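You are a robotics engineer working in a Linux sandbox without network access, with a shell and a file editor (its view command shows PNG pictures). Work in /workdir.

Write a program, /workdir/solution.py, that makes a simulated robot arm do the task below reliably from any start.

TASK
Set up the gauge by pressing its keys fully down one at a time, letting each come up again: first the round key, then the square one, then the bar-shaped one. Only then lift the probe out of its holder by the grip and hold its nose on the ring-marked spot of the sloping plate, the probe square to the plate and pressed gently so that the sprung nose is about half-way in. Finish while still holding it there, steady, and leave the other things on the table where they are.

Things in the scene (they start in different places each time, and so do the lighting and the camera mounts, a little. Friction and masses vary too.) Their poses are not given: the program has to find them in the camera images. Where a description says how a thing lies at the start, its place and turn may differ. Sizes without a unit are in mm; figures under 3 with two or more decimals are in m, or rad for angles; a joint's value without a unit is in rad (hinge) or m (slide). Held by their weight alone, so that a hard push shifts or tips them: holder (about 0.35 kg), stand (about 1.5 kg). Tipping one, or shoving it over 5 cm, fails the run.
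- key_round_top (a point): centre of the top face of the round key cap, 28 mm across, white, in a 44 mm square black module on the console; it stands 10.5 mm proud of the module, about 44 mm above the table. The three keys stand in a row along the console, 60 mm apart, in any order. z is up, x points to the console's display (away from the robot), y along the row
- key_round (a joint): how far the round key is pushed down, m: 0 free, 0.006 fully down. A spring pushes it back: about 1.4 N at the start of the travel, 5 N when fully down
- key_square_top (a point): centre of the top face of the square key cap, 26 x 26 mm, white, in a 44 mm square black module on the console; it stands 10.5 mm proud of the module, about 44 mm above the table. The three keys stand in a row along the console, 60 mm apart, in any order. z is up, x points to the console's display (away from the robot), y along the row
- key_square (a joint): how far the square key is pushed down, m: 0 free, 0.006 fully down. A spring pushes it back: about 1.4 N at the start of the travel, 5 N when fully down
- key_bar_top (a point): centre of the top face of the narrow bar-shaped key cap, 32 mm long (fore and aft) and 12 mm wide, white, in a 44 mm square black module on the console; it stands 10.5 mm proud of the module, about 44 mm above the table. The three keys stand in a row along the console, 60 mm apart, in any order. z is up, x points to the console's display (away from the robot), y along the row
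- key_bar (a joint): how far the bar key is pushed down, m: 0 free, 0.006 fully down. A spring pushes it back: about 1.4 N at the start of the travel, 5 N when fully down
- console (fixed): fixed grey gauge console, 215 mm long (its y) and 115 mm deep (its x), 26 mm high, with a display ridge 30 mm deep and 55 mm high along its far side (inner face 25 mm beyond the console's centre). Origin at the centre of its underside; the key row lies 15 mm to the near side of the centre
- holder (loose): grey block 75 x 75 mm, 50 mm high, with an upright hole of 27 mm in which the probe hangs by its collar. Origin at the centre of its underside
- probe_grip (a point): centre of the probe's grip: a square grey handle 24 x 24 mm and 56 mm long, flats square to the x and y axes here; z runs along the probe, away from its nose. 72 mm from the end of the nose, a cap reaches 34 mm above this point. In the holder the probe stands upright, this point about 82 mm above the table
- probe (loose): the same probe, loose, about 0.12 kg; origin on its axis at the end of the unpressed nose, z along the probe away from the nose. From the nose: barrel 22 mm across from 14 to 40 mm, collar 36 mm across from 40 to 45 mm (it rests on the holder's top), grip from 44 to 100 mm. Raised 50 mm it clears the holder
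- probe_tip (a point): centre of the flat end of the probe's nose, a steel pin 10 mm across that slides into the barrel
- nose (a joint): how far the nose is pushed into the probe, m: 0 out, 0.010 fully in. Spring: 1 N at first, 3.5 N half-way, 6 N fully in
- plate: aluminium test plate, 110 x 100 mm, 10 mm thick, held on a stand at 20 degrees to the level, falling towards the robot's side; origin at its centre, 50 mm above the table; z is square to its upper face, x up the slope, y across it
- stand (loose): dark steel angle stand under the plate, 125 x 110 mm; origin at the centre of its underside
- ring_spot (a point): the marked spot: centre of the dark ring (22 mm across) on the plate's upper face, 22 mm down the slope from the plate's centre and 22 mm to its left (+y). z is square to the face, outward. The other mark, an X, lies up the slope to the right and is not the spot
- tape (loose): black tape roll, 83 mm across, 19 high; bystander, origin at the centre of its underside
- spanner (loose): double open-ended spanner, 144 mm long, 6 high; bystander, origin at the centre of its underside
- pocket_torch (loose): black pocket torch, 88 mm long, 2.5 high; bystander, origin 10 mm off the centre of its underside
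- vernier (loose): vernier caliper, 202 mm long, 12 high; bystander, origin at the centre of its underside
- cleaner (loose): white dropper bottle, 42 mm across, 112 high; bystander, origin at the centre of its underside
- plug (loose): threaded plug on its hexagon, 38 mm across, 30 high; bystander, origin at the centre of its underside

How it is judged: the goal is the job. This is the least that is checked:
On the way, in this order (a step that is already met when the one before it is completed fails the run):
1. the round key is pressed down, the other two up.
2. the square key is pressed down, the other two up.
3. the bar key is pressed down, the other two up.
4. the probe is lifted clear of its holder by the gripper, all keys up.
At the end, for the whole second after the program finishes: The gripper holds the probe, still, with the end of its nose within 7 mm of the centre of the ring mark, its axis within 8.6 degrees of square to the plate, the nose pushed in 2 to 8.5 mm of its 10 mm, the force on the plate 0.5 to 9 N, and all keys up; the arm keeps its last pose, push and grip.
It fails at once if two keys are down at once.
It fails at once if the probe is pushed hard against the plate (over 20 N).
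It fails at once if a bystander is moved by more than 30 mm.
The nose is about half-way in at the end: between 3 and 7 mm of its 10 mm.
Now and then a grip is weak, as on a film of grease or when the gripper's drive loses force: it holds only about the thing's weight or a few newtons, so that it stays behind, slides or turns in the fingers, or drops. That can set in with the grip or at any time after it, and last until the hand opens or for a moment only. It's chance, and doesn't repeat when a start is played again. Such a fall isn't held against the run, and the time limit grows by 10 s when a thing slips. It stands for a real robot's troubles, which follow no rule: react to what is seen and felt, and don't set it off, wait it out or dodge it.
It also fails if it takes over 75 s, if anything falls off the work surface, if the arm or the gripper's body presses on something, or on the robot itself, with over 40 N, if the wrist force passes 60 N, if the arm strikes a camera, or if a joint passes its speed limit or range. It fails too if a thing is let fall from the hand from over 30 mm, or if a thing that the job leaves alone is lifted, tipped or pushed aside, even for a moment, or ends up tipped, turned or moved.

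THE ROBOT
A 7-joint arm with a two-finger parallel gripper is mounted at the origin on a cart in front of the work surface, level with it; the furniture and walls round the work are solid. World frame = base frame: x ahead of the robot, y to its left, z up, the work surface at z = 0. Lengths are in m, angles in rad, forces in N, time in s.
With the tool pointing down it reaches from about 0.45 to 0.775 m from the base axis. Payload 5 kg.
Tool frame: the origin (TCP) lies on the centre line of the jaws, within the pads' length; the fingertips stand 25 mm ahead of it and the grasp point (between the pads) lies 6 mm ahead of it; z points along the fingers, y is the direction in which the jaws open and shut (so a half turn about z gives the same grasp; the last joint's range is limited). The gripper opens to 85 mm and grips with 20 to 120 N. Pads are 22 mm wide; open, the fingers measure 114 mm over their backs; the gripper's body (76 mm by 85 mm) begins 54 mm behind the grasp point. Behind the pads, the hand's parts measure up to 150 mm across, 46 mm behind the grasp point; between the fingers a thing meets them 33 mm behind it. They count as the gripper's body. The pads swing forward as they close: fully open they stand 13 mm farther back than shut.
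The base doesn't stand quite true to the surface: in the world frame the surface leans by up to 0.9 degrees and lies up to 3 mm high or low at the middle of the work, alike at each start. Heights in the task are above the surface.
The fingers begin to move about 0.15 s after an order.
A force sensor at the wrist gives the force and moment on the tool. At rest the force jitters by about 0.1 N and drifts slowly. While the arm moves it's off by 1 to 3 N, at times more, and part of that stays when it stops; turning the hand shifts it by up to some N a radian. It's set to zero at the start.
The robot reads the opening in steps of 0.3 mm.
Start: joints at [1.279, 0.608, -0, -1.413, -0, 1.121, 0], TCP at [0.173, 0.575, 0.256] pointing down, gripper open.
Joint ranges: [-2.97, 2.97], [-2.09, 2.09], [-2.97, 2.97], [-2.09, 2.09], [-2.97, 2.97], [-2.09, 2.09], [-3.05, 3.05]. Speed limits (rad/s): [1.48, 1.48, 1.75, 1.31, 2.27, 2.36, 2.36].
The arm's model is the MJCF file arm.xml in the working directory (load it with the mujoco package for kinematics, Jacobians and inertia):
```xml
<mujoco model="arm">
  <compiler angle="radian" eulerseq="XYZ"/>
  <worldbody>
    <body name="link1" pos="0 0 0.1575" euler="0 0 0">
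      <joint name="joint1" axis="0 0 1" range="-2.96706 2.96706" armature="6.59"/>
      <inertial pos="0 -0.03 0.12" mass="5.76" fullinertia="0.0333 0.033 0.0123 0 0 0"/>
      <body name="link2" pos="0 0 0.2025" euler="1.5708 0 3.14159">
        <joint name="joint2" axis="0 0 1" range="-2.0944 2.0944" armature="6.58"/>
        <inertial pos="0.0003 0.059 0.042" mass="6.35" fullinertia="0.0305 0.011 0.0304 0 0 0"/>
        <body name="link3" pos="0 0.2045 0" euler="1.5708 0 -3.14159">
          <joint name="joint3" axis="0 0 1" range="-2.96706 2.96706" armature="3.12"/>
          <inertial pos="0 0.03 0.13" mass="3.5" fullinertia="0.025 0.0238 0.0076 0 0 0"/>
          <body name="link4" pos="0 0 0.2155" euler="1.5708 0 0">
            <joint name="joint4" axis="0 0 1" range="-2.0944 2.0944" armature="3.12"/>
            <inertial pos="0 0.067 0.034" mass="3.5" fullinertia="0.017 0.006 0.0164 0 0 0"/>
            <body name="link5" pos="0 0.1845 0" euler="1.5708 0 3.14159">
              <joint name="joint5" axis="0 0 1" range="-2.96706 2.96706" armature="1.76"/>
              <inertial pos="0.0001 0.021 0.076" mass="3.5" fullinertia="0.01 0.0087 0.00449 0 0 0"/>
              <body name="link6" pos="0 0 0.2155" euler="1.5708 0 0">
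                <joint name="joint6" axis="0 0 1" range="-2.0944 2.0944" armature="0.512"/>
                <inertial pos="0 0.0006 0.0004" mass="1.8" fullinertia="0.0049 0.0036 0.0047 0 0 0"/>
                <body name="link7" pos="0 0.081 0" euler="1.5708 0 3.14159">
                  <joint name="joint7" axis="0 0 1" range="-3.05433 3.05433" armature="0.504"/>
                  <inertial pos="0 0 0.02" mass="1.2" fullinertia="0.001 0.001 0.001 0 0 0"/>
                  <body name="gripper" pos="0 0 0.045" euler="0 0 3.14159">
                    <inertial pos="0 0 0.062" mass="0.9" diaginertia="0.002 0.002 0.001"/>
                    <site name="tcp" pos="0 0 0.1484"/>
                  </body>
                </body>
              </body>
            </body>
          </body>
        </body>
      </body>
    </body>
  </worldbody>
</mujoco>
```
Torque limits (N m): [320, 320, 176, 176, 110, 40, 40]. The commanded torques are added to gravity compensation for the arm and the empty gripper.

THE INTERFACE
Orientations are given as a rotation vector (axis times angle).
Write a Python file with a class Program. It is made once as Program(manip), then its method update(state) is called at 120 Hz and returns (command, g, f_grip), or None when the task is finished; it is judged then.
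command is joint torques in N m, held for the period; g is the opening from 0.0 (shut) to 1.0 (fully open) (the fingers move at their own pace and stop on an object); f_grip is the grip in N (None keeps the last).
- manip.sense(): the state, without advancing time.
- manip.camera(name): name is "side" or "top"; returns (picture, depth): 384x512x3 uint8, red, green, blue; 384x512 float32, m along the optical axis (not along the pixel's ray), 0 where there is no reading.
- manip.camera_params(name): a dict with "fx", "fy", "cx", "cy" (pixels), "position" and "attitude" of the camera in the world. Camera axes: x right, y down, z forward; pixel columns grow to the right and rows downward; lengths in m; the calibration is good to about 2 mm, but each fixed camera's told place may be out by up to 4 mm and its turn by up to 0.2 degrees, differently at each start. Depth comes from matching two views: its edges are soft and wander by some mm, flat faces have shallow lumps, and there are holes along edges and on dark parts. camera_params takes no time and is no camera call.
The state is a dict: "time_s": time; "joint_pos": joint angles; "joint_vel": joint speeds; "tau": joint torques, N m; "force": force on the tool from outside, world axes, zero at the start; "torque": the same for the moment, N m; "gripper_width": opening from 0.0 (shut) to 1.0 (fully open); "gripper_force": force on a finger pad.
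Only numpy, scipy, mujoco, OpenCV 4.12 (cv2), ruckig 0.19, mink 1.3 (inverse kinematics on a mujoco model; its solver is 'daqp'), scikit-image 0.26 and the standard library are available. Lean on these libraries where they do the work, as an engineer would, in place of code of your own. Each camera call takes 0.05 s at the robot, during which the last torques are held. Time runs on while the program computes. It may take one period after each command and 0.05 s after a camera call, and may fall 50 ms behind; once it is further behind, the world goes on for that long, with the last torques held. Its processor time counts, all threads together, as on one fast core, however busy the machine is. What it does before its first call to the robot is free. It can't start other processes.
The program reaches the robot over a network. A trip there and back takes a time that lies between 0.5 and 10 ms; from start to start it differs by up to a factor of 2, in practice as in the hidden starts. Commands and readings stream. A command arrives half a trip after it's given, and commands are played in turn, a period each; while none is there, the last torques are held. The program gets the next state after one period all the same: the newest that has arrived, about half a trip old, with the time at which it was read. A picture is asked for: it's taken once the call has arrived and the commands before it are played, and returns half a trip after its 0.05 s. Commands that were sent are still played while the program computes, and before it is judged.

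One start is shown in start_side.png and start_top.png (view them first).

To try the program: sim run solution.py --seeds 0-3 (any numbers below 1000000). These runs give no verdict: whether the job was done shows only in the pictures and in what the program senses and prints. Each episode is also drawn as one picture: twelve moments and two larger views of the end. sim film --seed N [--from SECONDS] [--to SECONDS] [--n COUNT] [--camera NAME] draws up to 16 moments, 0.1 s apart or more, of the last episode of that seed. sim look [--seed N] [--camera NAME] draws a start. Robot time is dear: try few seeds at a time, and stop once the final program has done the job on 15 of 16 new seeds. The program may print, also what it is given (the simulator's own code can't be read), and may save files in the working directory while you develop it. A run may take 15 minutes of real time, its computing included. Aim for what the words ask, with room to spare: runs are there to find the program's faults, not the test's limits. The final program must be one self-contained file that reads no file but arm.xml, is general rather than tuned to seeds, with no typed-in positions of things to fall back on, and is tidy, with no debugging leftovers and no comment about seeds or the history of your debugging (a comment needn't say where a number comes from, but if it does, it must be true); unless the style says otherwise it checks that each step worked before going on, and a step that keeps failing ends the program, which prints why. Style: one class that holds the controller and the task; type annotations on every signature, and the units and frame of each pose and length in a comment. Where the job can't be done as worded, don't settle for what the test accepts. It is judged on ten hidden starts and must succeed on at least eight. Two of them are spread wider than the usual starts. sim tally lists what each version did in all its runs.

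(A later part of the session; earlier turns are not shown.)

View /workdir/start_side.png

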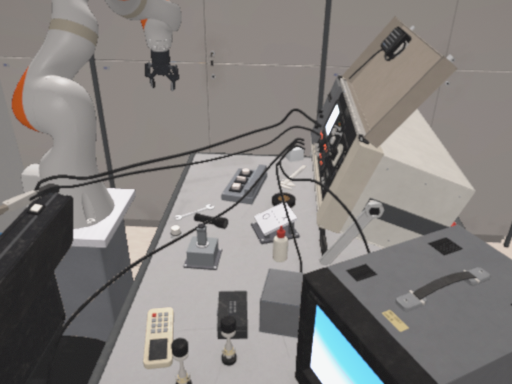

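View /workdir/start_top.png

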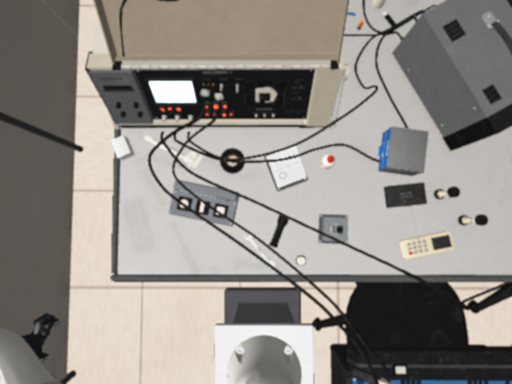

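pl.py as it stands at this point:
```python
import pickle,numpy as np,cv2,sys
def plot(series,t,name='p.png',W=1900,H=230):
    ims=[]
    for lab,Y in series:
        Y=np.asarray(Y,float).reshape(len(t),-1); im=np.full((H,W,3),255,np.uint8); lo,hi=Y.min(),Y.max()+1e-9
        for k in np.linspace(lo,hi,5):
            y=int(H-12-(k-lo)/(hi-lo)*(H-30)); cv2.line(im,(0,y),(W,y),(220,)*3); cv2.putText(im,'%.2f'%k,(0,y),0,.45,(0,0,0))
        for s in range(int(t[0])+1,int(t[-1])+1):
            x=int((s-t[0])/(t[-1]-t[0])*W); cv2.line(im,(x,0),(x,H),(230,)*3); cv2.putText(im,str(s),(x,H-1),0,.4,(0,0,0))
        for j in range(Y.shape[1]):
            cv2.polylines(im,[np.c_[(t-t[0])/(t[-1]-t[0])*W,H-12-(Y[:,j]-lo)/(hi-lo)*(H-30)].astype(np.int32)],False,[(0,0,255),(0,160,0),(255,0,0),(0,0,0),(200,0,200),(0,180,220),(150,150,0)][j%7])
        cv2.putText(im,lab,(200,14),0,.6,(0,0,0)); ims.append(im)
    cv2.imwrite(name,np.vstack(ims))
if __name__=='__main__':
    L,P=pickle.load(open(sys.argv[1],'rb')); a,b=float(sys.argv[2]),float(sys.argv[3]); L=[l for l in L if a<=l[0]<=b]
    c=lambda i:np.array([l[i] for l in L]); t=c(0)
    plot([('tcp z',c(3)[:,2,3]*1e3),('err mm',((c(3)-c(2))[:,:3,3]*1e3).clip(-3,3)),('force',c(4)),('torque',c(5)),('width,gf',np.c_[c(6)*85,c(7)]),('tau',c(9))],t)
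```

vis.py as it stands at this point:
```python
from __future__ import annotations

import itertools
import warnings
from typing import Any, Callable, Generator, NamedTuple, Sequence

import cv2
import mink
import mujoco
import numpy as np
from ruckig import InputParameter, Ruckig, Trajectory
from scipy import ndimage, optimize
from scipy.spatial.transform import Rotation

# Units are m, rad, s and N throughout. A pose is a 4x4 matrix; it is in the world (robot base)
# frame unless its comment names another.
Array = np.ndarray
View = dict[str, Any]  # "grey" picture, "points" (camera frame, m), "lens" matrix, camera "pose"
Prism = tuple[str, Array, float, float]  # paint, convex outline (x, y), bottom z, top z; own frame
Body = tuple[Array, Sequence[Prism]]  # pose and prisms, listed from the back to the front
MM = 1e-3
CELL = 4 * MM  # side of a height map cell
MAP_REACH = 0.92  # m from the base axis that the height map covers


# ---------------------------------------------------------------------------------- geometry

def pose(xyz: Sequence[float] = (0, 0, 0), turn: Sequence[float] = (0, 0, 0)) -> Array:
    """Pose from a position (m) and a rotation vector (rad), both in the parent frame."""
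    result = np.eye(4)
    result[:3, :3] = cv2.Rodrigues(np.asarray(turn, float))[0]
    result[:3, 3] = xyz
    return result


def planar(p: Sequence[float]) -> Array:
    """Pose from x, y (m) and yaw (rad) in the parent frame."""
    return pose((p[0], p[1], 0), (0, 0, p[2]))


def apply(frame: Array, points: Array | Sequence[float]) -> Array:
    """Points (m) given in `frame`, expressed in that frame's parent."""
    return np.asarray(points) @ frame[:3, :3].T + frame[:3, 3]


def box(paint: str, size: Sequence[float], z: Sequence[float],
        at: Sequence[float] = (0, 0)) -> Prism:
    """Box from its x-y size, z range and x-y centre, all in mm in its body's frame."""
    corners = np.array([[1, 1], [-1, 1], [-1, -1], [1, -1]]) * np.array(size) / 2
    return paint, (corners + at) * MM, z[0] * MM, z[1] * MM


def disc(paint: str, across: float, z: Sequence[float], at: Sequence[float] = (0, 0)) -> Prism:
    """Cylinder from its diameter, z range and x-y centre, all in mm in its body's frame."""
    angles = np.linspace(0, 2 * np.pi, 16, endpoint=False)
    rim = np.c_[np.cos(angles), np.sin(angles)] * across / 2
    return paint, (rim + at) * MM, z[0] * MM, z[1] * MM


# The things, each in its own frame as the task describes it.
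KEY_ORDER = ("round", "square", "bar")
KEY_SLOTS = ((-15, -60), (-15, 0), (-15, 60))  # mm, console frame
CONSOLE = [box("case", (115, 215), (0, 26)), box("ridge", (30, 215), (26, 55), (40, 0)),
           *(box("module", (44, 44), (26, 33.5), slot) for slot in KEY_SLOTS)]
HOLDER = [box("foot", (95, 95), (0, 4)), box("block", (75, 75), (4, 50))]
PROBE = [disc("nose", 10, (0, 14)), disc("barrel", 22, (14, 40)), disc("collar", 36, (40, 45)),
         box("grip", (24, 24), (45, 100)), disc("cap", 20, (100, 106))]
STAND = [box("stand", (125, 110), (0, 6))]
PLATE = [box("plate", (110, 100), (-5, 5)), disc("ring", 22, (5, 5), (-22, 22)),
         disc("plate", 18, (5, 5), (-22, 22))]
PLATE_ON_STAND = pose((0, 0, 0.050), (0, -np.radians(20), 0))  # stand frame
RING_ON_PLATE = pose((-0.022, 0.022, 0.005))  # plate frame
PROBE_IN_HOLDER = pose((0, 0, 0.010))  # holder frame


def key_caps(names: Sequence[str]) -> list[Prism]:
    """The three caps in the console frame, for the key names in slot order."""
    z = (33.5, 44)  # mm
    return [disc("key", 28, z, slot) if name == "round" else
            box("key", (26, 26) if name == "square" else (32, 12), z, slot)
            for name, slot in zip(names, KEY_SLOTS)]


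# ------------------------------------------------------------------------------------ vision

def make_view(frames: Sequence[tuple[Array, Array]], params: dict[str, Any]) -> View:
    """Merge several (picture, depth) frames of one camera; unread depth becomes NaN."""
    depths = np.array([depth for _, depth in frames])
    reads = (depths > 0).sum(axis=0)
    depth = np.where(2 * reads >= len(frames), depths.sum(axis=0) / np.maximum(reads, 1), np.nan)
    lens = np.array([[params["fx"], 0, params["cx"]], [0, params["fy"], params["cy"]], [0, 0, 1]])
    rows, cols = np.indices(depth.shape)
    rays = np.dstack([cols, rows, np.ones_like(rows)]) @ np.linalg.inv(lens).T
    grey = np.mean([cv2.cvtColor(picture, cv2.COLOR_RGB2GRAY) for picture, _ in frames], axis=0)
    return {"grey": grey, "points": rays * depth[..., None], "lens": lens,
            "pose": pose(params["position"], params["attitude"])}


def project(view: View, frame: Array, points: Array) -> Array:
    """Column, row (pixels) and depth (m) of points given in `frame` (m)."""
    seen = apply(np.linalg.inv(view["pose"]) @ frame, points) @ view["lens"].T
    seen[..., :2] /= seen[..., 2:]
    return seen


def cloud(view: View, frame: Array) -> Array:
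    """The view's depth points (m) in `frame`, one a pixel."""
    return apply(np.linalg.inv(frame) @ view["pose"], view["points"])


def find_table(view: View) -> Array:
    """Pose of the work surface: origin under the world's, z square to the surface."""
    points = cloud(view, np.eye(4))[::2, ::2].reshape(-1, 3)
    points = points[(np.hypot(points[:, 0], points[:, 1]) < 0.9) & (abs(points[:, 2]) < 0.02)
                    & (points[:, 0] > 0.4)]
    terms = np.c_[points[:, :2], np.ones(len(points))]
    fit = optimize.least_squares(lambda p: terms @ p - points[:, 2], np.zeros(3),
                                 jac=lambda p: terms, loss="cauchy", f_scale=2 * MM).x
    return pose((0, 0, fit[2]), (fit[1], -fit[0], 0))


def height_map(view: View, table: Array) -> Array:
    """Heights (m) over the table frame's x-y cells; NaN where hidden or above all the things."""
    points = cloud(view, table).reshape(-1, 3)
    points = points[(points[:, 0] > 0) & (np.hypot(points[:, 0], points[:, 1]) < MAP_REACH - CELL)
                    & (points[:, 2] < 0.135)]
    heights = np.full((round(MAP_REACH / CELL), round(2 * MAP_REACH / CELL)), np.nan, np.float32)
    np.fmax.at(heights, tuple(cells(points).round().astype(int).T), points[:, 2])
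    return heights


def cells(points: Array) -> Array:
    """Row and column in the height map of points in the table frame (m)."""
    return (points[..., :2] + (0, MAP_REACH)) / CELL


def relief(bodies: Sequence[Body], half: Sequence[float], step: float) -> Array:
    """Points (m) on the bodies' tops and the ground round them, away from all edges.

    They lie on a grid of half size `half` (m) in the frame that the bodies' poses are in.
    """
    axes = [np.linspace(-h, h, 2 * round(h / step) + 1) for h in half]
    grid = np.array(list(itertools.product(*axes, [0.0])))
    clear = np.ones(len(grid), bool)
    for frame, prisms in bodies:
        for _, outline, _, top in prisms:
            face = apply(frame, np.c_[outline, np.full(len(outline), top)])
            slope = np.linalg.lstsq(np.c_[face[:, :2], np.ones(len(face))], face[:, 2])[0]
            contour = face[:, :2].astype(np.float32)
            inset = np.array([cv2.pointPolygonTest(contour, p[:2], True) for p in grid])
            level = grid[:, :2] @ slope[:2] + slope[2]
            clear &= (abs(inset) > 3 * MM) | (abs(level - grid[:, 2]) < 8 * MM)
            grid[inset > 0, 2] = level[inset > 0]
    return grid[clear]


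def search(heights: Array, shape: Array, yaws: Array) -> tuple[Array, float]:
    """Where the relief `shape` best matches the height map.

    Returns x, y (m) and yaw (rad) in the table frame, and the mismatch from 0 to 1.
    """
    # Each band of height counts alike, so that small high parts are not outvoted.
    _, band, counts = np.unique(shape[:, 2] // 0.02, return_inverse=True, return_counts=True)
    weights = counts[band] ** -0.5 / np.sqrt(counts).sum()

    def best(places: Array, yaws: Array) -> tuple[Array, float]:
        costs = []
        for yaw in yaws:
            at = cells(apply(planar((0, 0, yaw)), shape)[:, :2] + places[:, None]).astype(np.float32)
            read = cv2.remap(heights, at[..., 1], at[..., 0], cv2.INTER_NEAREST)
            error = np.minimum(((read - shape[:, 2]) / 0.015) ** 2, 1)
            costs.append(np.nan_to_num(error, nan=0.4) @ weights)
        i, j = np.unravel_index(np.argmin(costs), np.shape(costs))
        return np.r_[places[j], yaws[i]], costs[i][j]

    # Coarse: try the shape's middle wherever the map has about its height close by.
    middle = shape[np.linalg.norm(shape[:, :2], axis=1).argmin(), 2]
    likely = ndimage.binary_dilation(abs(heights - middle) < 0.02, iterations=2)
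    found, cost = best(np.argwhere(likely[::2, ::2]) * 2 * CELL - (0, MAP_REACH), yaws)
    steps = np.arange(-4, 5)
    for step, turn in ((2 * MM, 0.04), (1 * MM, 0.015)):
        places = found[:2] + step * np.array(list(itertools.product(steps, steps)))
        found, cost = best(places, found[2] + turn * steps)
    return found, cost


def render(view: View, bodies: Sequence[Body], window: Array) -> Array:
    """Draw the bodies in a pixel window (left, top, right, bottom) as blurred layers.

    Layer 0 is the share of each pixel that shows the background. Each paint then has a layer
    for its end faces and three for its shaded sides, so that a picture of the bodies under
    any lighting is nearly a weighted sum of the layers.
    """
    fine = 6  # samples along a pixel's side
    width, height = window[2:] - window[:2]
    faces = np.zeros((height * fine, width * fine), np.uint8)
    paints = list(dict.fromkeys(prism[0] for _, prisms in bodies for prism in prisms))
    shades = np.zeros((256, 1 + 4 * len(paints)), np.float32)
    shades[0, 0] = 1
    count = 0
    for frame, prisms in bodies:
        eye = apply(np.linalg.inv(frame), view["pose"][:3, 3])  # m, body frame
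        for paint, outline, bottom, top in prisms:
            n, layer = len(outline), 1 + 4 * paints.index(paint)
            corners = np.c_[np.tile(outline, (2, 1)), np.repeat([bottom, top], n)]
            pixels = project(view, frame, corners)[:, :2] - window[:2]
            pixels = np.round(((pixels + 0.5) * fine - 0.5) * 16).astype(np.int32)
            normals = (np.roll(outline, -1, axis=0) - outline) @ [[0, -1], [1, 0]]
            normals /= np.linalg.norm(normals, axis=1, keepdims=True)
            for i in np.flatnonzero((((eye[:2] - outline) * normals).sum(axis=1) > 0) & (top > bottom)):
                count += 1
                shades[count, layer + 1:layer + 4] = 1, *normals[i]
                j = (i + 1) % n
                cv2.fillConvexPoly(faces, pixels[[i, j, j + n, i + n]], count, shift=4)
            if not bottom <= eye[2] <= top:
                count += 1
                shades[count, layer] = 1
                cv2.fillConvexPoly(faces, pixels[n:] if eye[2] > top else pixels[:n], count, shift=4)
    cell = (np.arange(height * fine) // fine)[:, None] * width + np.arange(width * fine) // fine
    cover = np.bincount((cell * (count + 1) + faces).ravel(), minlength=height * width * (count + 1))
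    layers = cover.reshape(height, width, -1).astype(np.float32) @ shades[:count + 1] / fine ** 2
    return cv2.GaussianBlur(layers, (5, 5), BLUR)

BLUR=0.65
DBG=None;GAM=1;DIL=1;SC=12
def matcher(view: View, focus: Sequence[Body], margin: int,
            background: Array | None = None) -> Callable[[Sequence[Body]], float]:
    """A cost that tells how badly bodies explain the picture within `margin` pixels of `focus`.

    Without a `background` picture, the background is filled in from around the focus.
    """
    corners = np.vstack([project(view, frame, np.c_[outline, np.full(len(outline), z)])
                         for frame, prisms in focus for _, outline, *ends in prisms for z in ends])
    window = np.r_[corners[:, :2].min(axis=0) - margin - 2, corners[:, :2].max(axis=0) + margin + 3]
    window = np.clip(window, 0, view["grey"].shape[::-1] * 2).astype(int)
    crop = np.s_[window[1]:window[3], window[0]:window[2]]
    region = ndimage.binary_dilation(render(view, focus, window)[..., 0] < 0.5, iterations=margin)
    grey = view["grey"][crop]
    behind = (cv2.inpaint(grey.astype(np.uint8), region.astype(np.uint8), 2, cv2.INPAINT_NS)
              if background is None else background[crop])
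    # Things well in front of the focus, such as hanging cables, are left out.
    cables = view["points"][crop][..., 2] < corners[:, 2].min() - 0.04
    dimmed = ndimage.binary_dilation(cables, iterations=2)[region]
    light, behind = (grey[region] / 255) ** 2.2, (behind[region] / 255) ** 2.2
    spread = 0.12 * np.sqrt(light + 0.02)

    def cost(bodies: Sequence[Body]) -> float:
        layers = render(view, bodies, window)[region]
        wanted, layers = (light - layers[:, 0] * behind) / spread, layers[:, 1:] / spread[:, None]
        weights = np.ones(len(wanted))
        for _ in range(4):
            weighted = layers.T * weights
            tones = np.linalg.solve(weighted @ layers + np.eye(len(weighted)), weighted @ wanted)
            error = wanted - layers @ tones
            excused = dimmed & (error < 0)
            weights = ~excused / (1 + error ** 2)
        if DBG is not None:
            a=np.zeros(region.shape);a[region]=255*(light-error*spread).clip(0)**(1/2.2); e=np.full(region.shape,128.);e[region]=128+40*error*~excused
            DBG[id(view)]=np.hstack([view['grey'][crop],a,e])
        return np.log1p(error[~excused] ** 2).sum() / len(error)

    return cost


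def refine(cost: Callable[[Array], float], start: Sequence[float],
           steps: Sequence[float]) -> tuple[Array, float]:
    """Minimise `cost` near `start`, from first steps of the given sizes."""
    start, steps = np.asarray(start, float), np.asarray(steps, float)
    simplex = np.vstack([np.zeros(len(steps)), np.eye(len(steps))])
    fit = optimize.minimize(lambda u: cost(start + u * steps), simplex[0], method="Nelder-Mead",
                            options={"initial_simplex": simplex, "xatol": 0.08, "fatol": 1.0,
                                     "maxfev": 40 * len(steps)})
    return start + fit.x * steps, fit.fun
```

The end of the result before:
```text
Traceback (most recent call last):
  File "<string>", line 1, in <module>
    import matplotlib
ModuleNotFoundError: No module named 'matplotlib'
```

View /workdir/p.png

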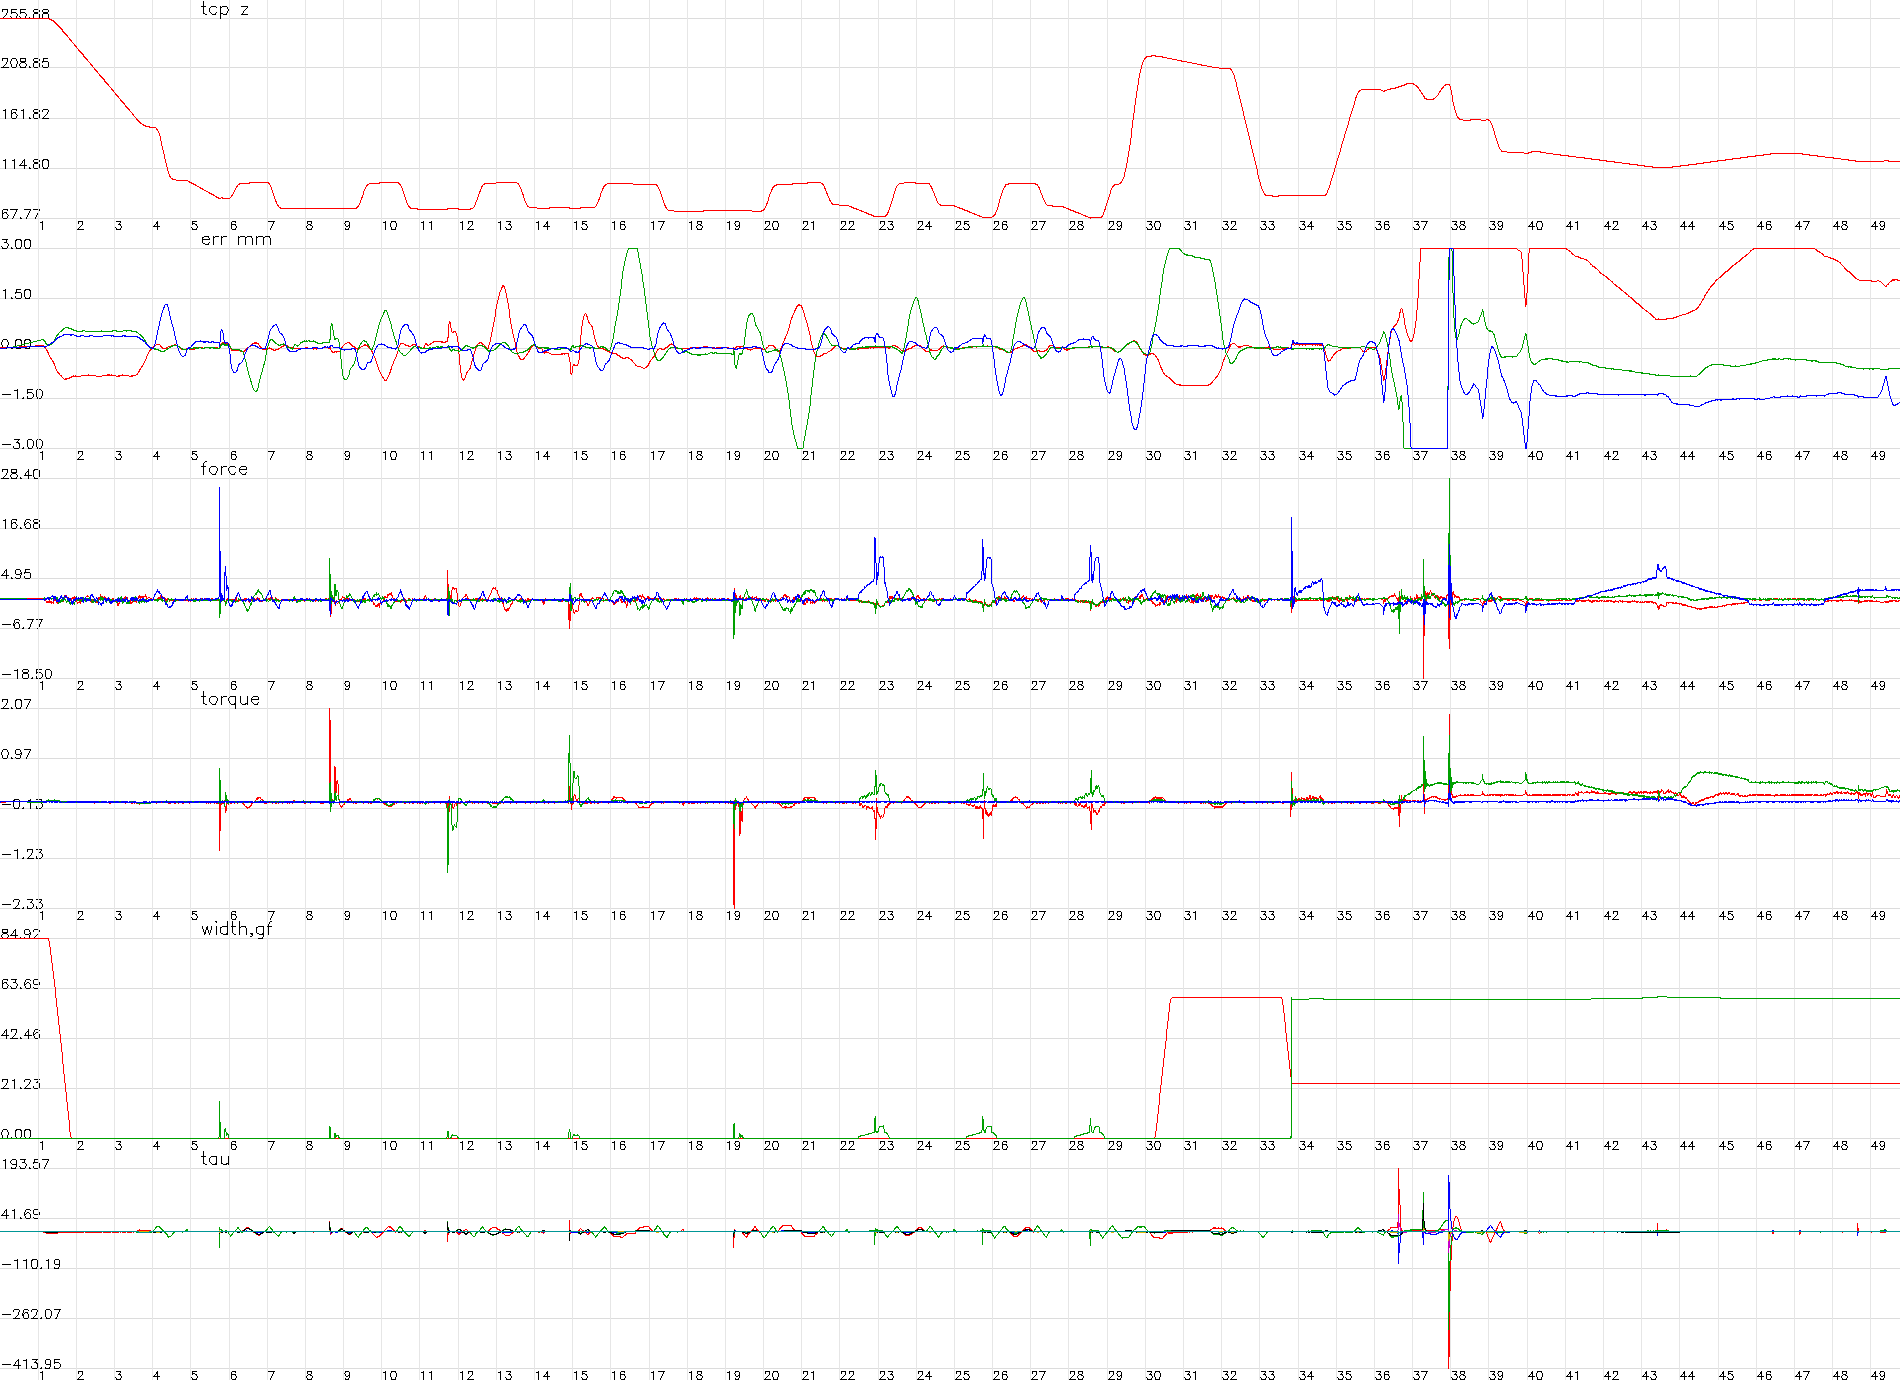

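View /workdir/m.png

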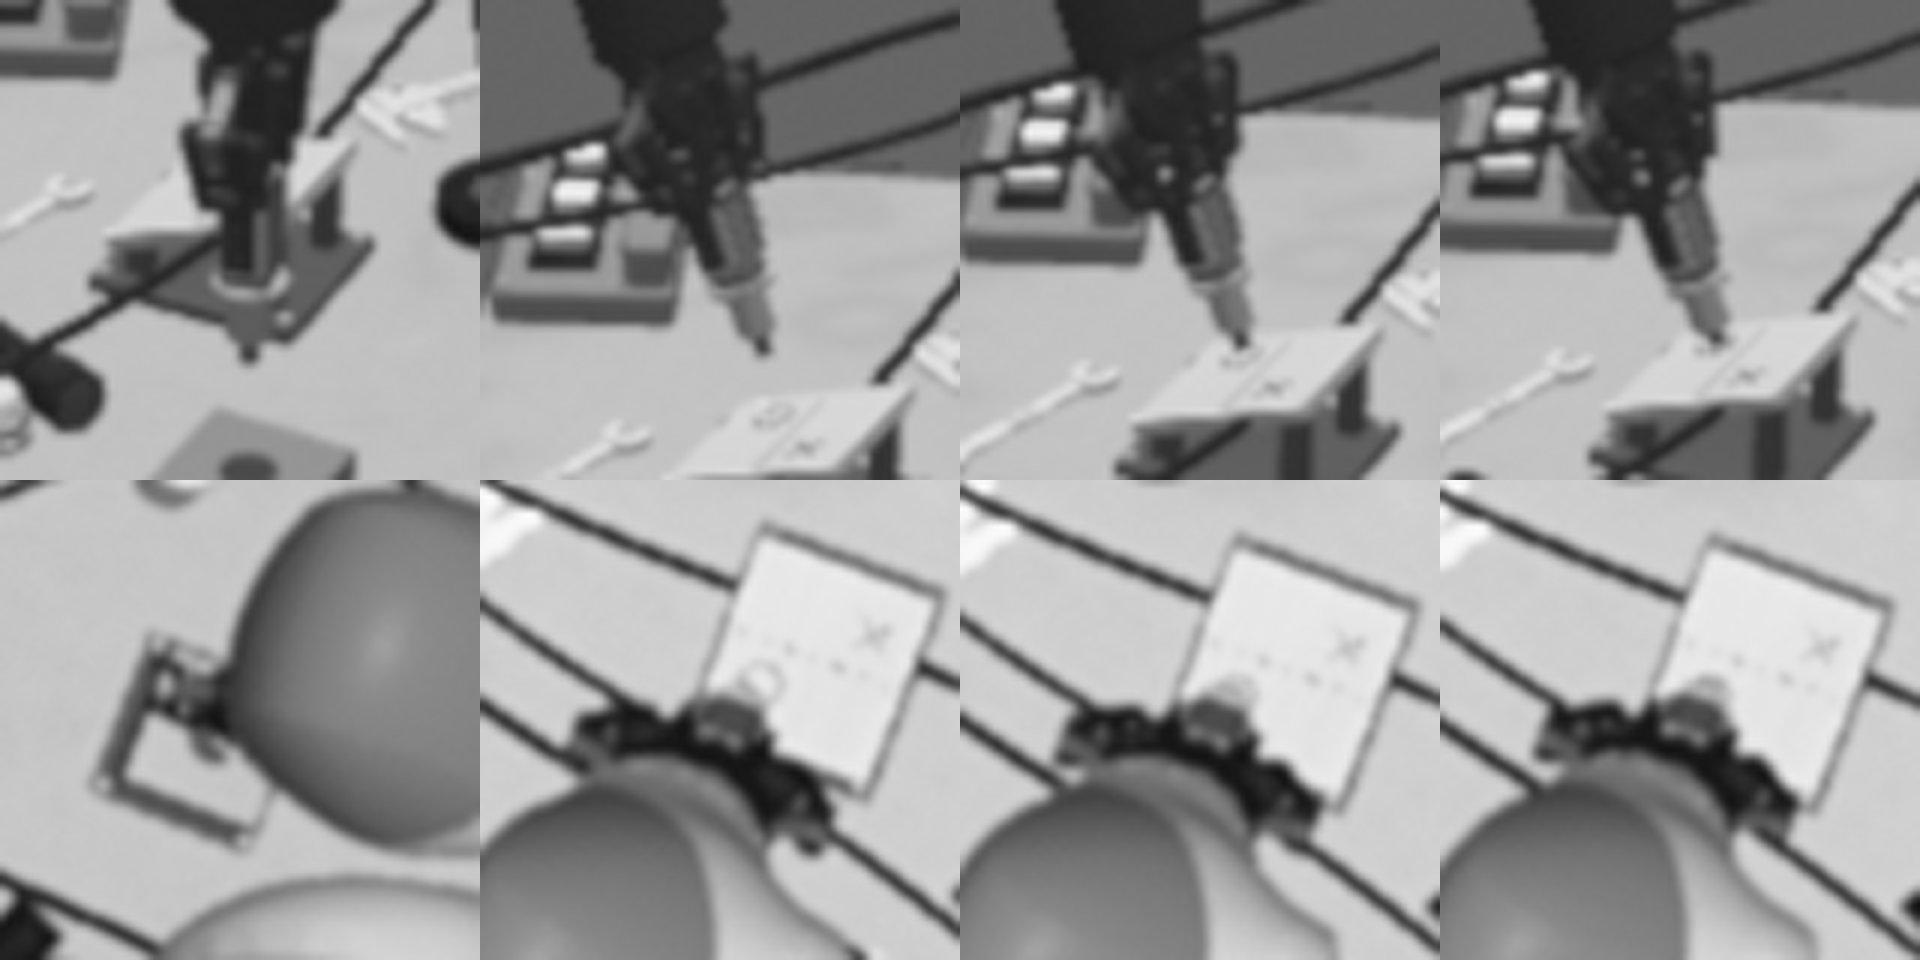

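```bash
cd /workdir; python pl.py log3.pkl 39.2 51; python - <<'E'
s=open('vis.py').read()
s=s.replace('''def matcher(view: View, focus: Sequence[Body], margin: int,
            background: Array | None = None) -> Callable[[Sequence[Body]], float]:''','''def matcher(view: View, focus: Sequence[Body], margin: int, background: Array | None = None,
            ignore: Sequence[Body] = ()) -> Callable[[Sequence[Body]], float]:''')
s=s.replace('''    grey = view["grey"][crop]
''','''    region &= render(view, ignore, window)[..., 0] > 0.9
    grey = view["grey"][crop]
''').replace("    return cv2.GaussianBlur(layers, (5, 5), BLUR)","    return cv2.GaussianBlur(layers, (5, 5), BLUR).reshape(layers.shape)")
open('vis.py','w').write(s)
E
cat > ti.py <<'E'
import pickle,time,sys,vis
from vis import *
cv2.setNumThreads(1); vis.DBG={}
np.set_printoptions(precision=1,suppress=True,linewidth=200)
L,P=pickle.load(open('log3.pkl','rb'))
side,top,T,c,p,h=P['start']; T=P['fix']@T
ho=[(T@planar(h),HOLDER),(T@planar([h[0],h[1],h[3]])@PROBE_IN_HOLDER,PROBE[2:])]
sh=lambda d:[(pose((d[0],0,d[1]))@f,p) for f,p in ho]
ms=matcher(side,ho,4); d,_=refine(lambda d:ms(sh(d)),[0,0],(.004,.004)); print(d*1e3)
HAND=[box('h',(24,13),(-20,25),(0,y)) for y in(-18.5,18.5)]+[box('h',(40,100),(-45,-12)),box('h',(76,150),(-150,-40))]
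rows=[]
for k in('lift','far','near','end'):
    v,w,tcp=P[k]; v['pose']=pose((-d[0],0,-d[1]))@side['pose']
    held=lambda q:pose((0,0,.006),(0,q[0],0))@pose((q[2],0,q[1]+.072),(np.pi,0,0))
    body=lambda q,pr=PROBE:[(tcp@held(q),pr)]
    m=matcher(v,[(tcp@held((a,s,0)),[box('b',(30,30),(0,72))]) for a in(-.6,-.3,0,.3,.6) for s in(.03,)],2,side['grey'],[(tcp,HAND)])
    t=time.process_time()
    g=min(itertools.product(np.arange(-.6,.61,.12),np.arange(-.008,.03,.005),[0]),key=lambda q:m(body(q)))
    t1=time.process_time()
    q,f=refine(lambda q:m(body(q)),g,(.05,.002,.002)); print(k,q*[57.3,1e3,1e3],held(q)[:3,3]*1e3,f,m([(tcp@pose((1,0,0)),PROBE)]),t1-t,time.process_time()-t1); m(body(q)); rows.append(vis.DBG[id(v)])
W=max(r.shape[1] for r in rows)
cv2.imwrite('m.png',cv2.resize(np.vstack([np.pad(r,((0,0),(0,W-r.shape[1]))) for r in rows]).clip(0,255).astype(np.uint8),None,fx=5,fy=5,interpolation=cv2.INTER_NEAREST))
E
OMP_NUM_THREADS=1 python ti.py
```

View /workdir/p.png

View /workdir/m.png

```text
[ 1.5 -5.1]
lift [ 4.  38.6 -7.8] [ -0.1   0.  116.9] 0.23596971513680753 0.47381960253270583 0.33693547199999996 0.24426900500000004
far [-1.   0.6 -0.4] [-1.7  0.  78.6] 0.011784557350264437 0.43366284654862775 0.28495738500000023 0.19191976099999986
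near [-0.9  1.  -1. ] [-2.1  0.  78.9] 0.014489770607473982 0.4312207648206295 0.28158044900000023 0.15110670199999987
end [ 0.3  0.2 -1. ] [-0.6  0.  78.2] 0.02383925202685754 0.4240870007832939 0.279336432 0.15561750199999969
```

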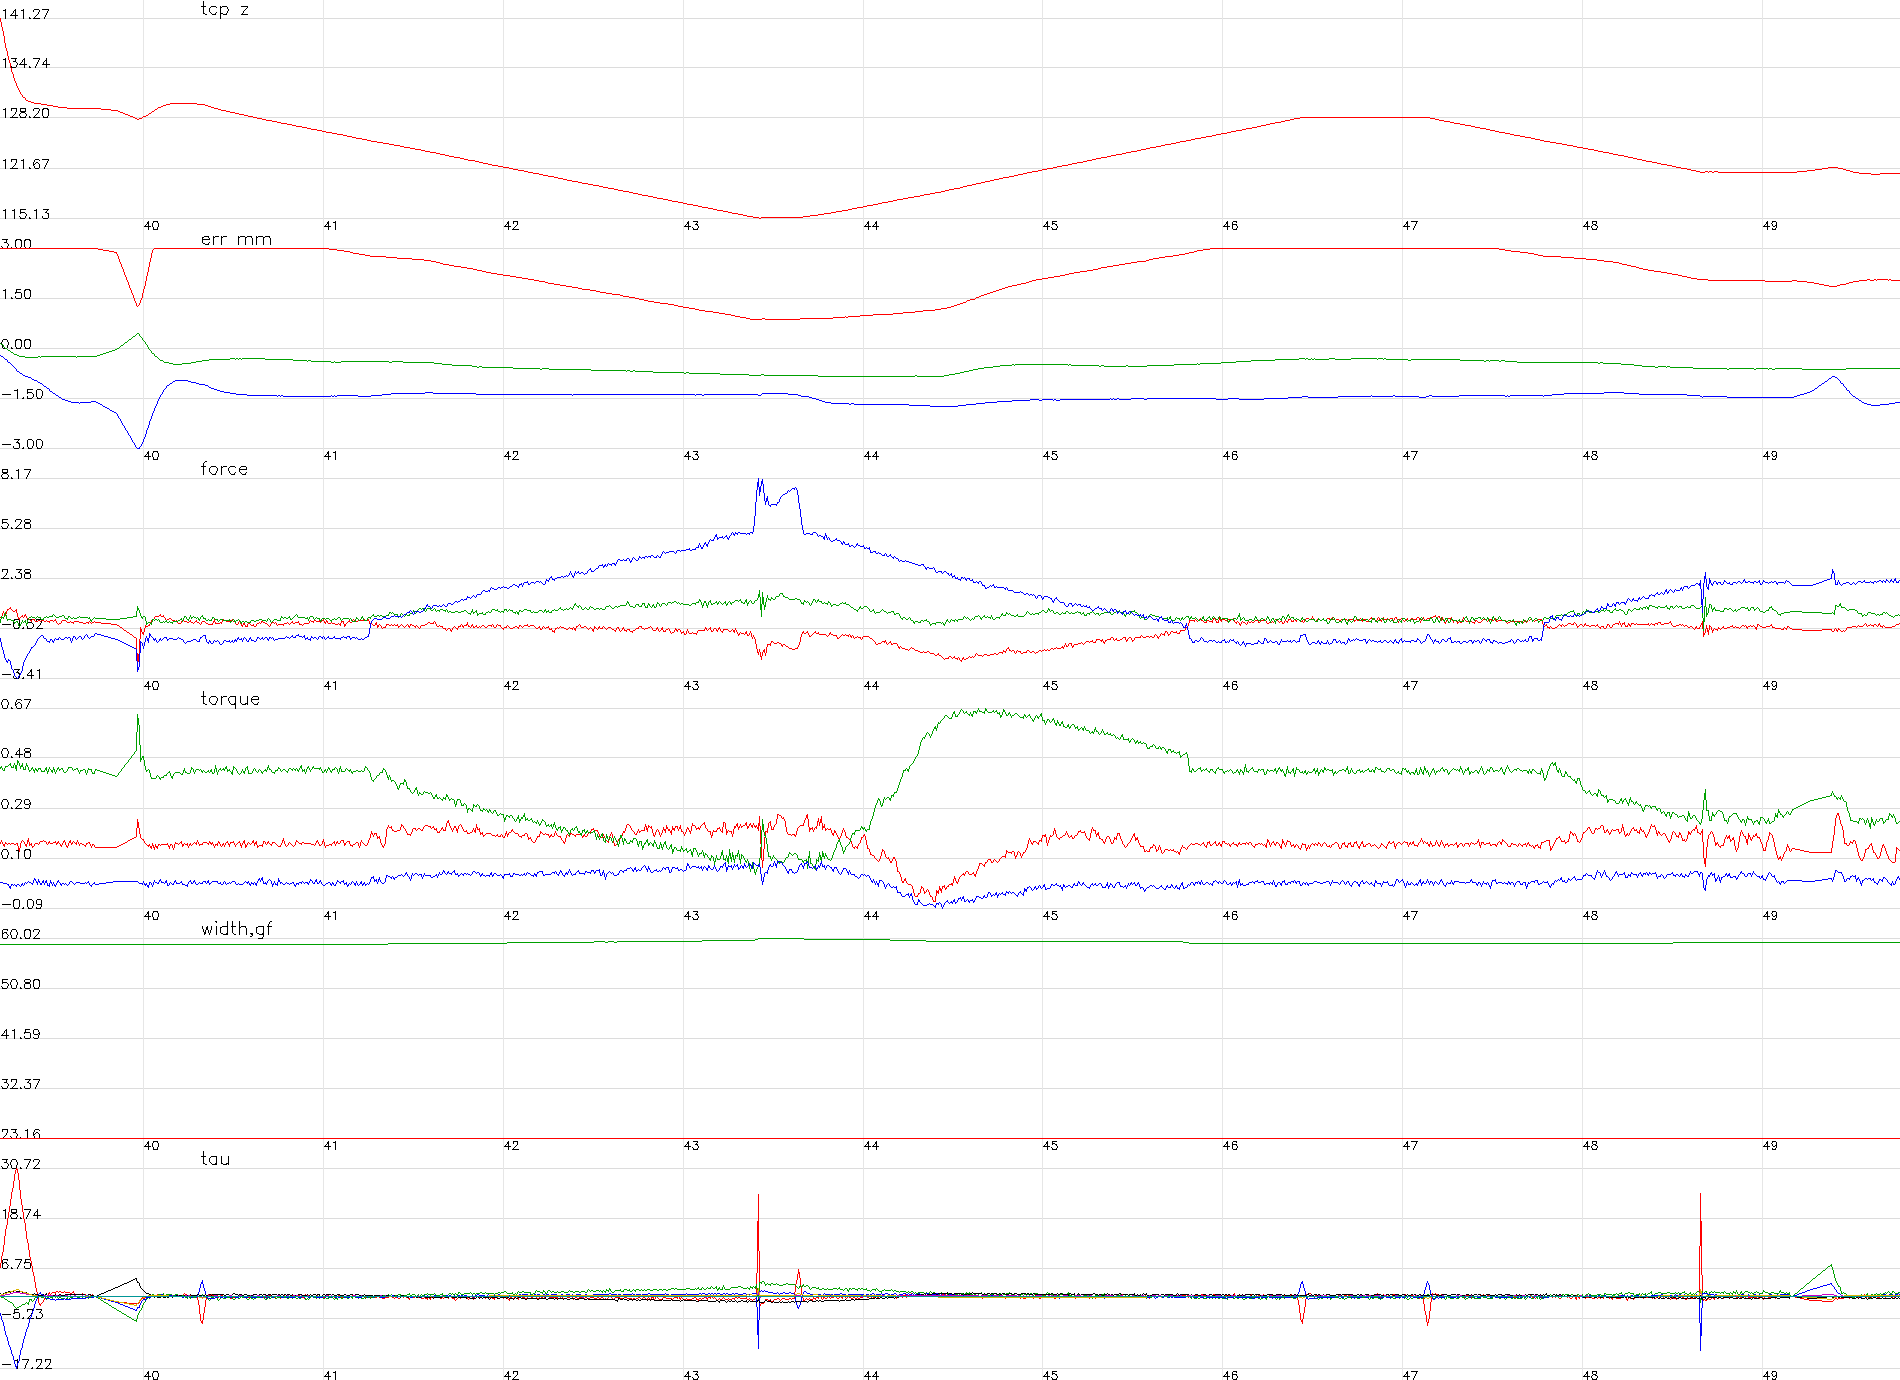

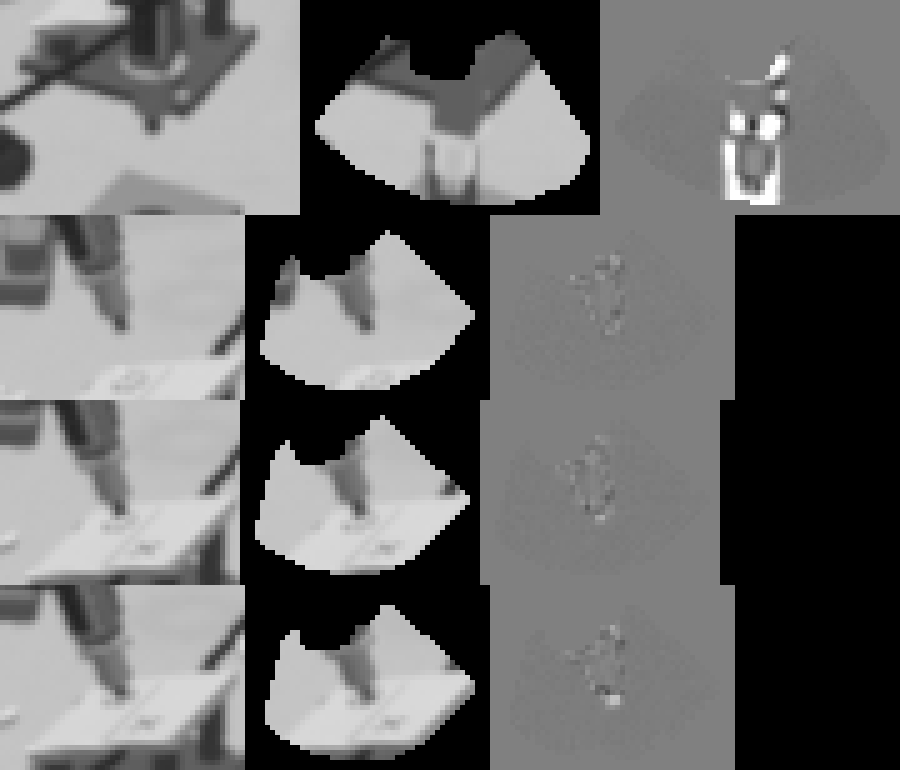

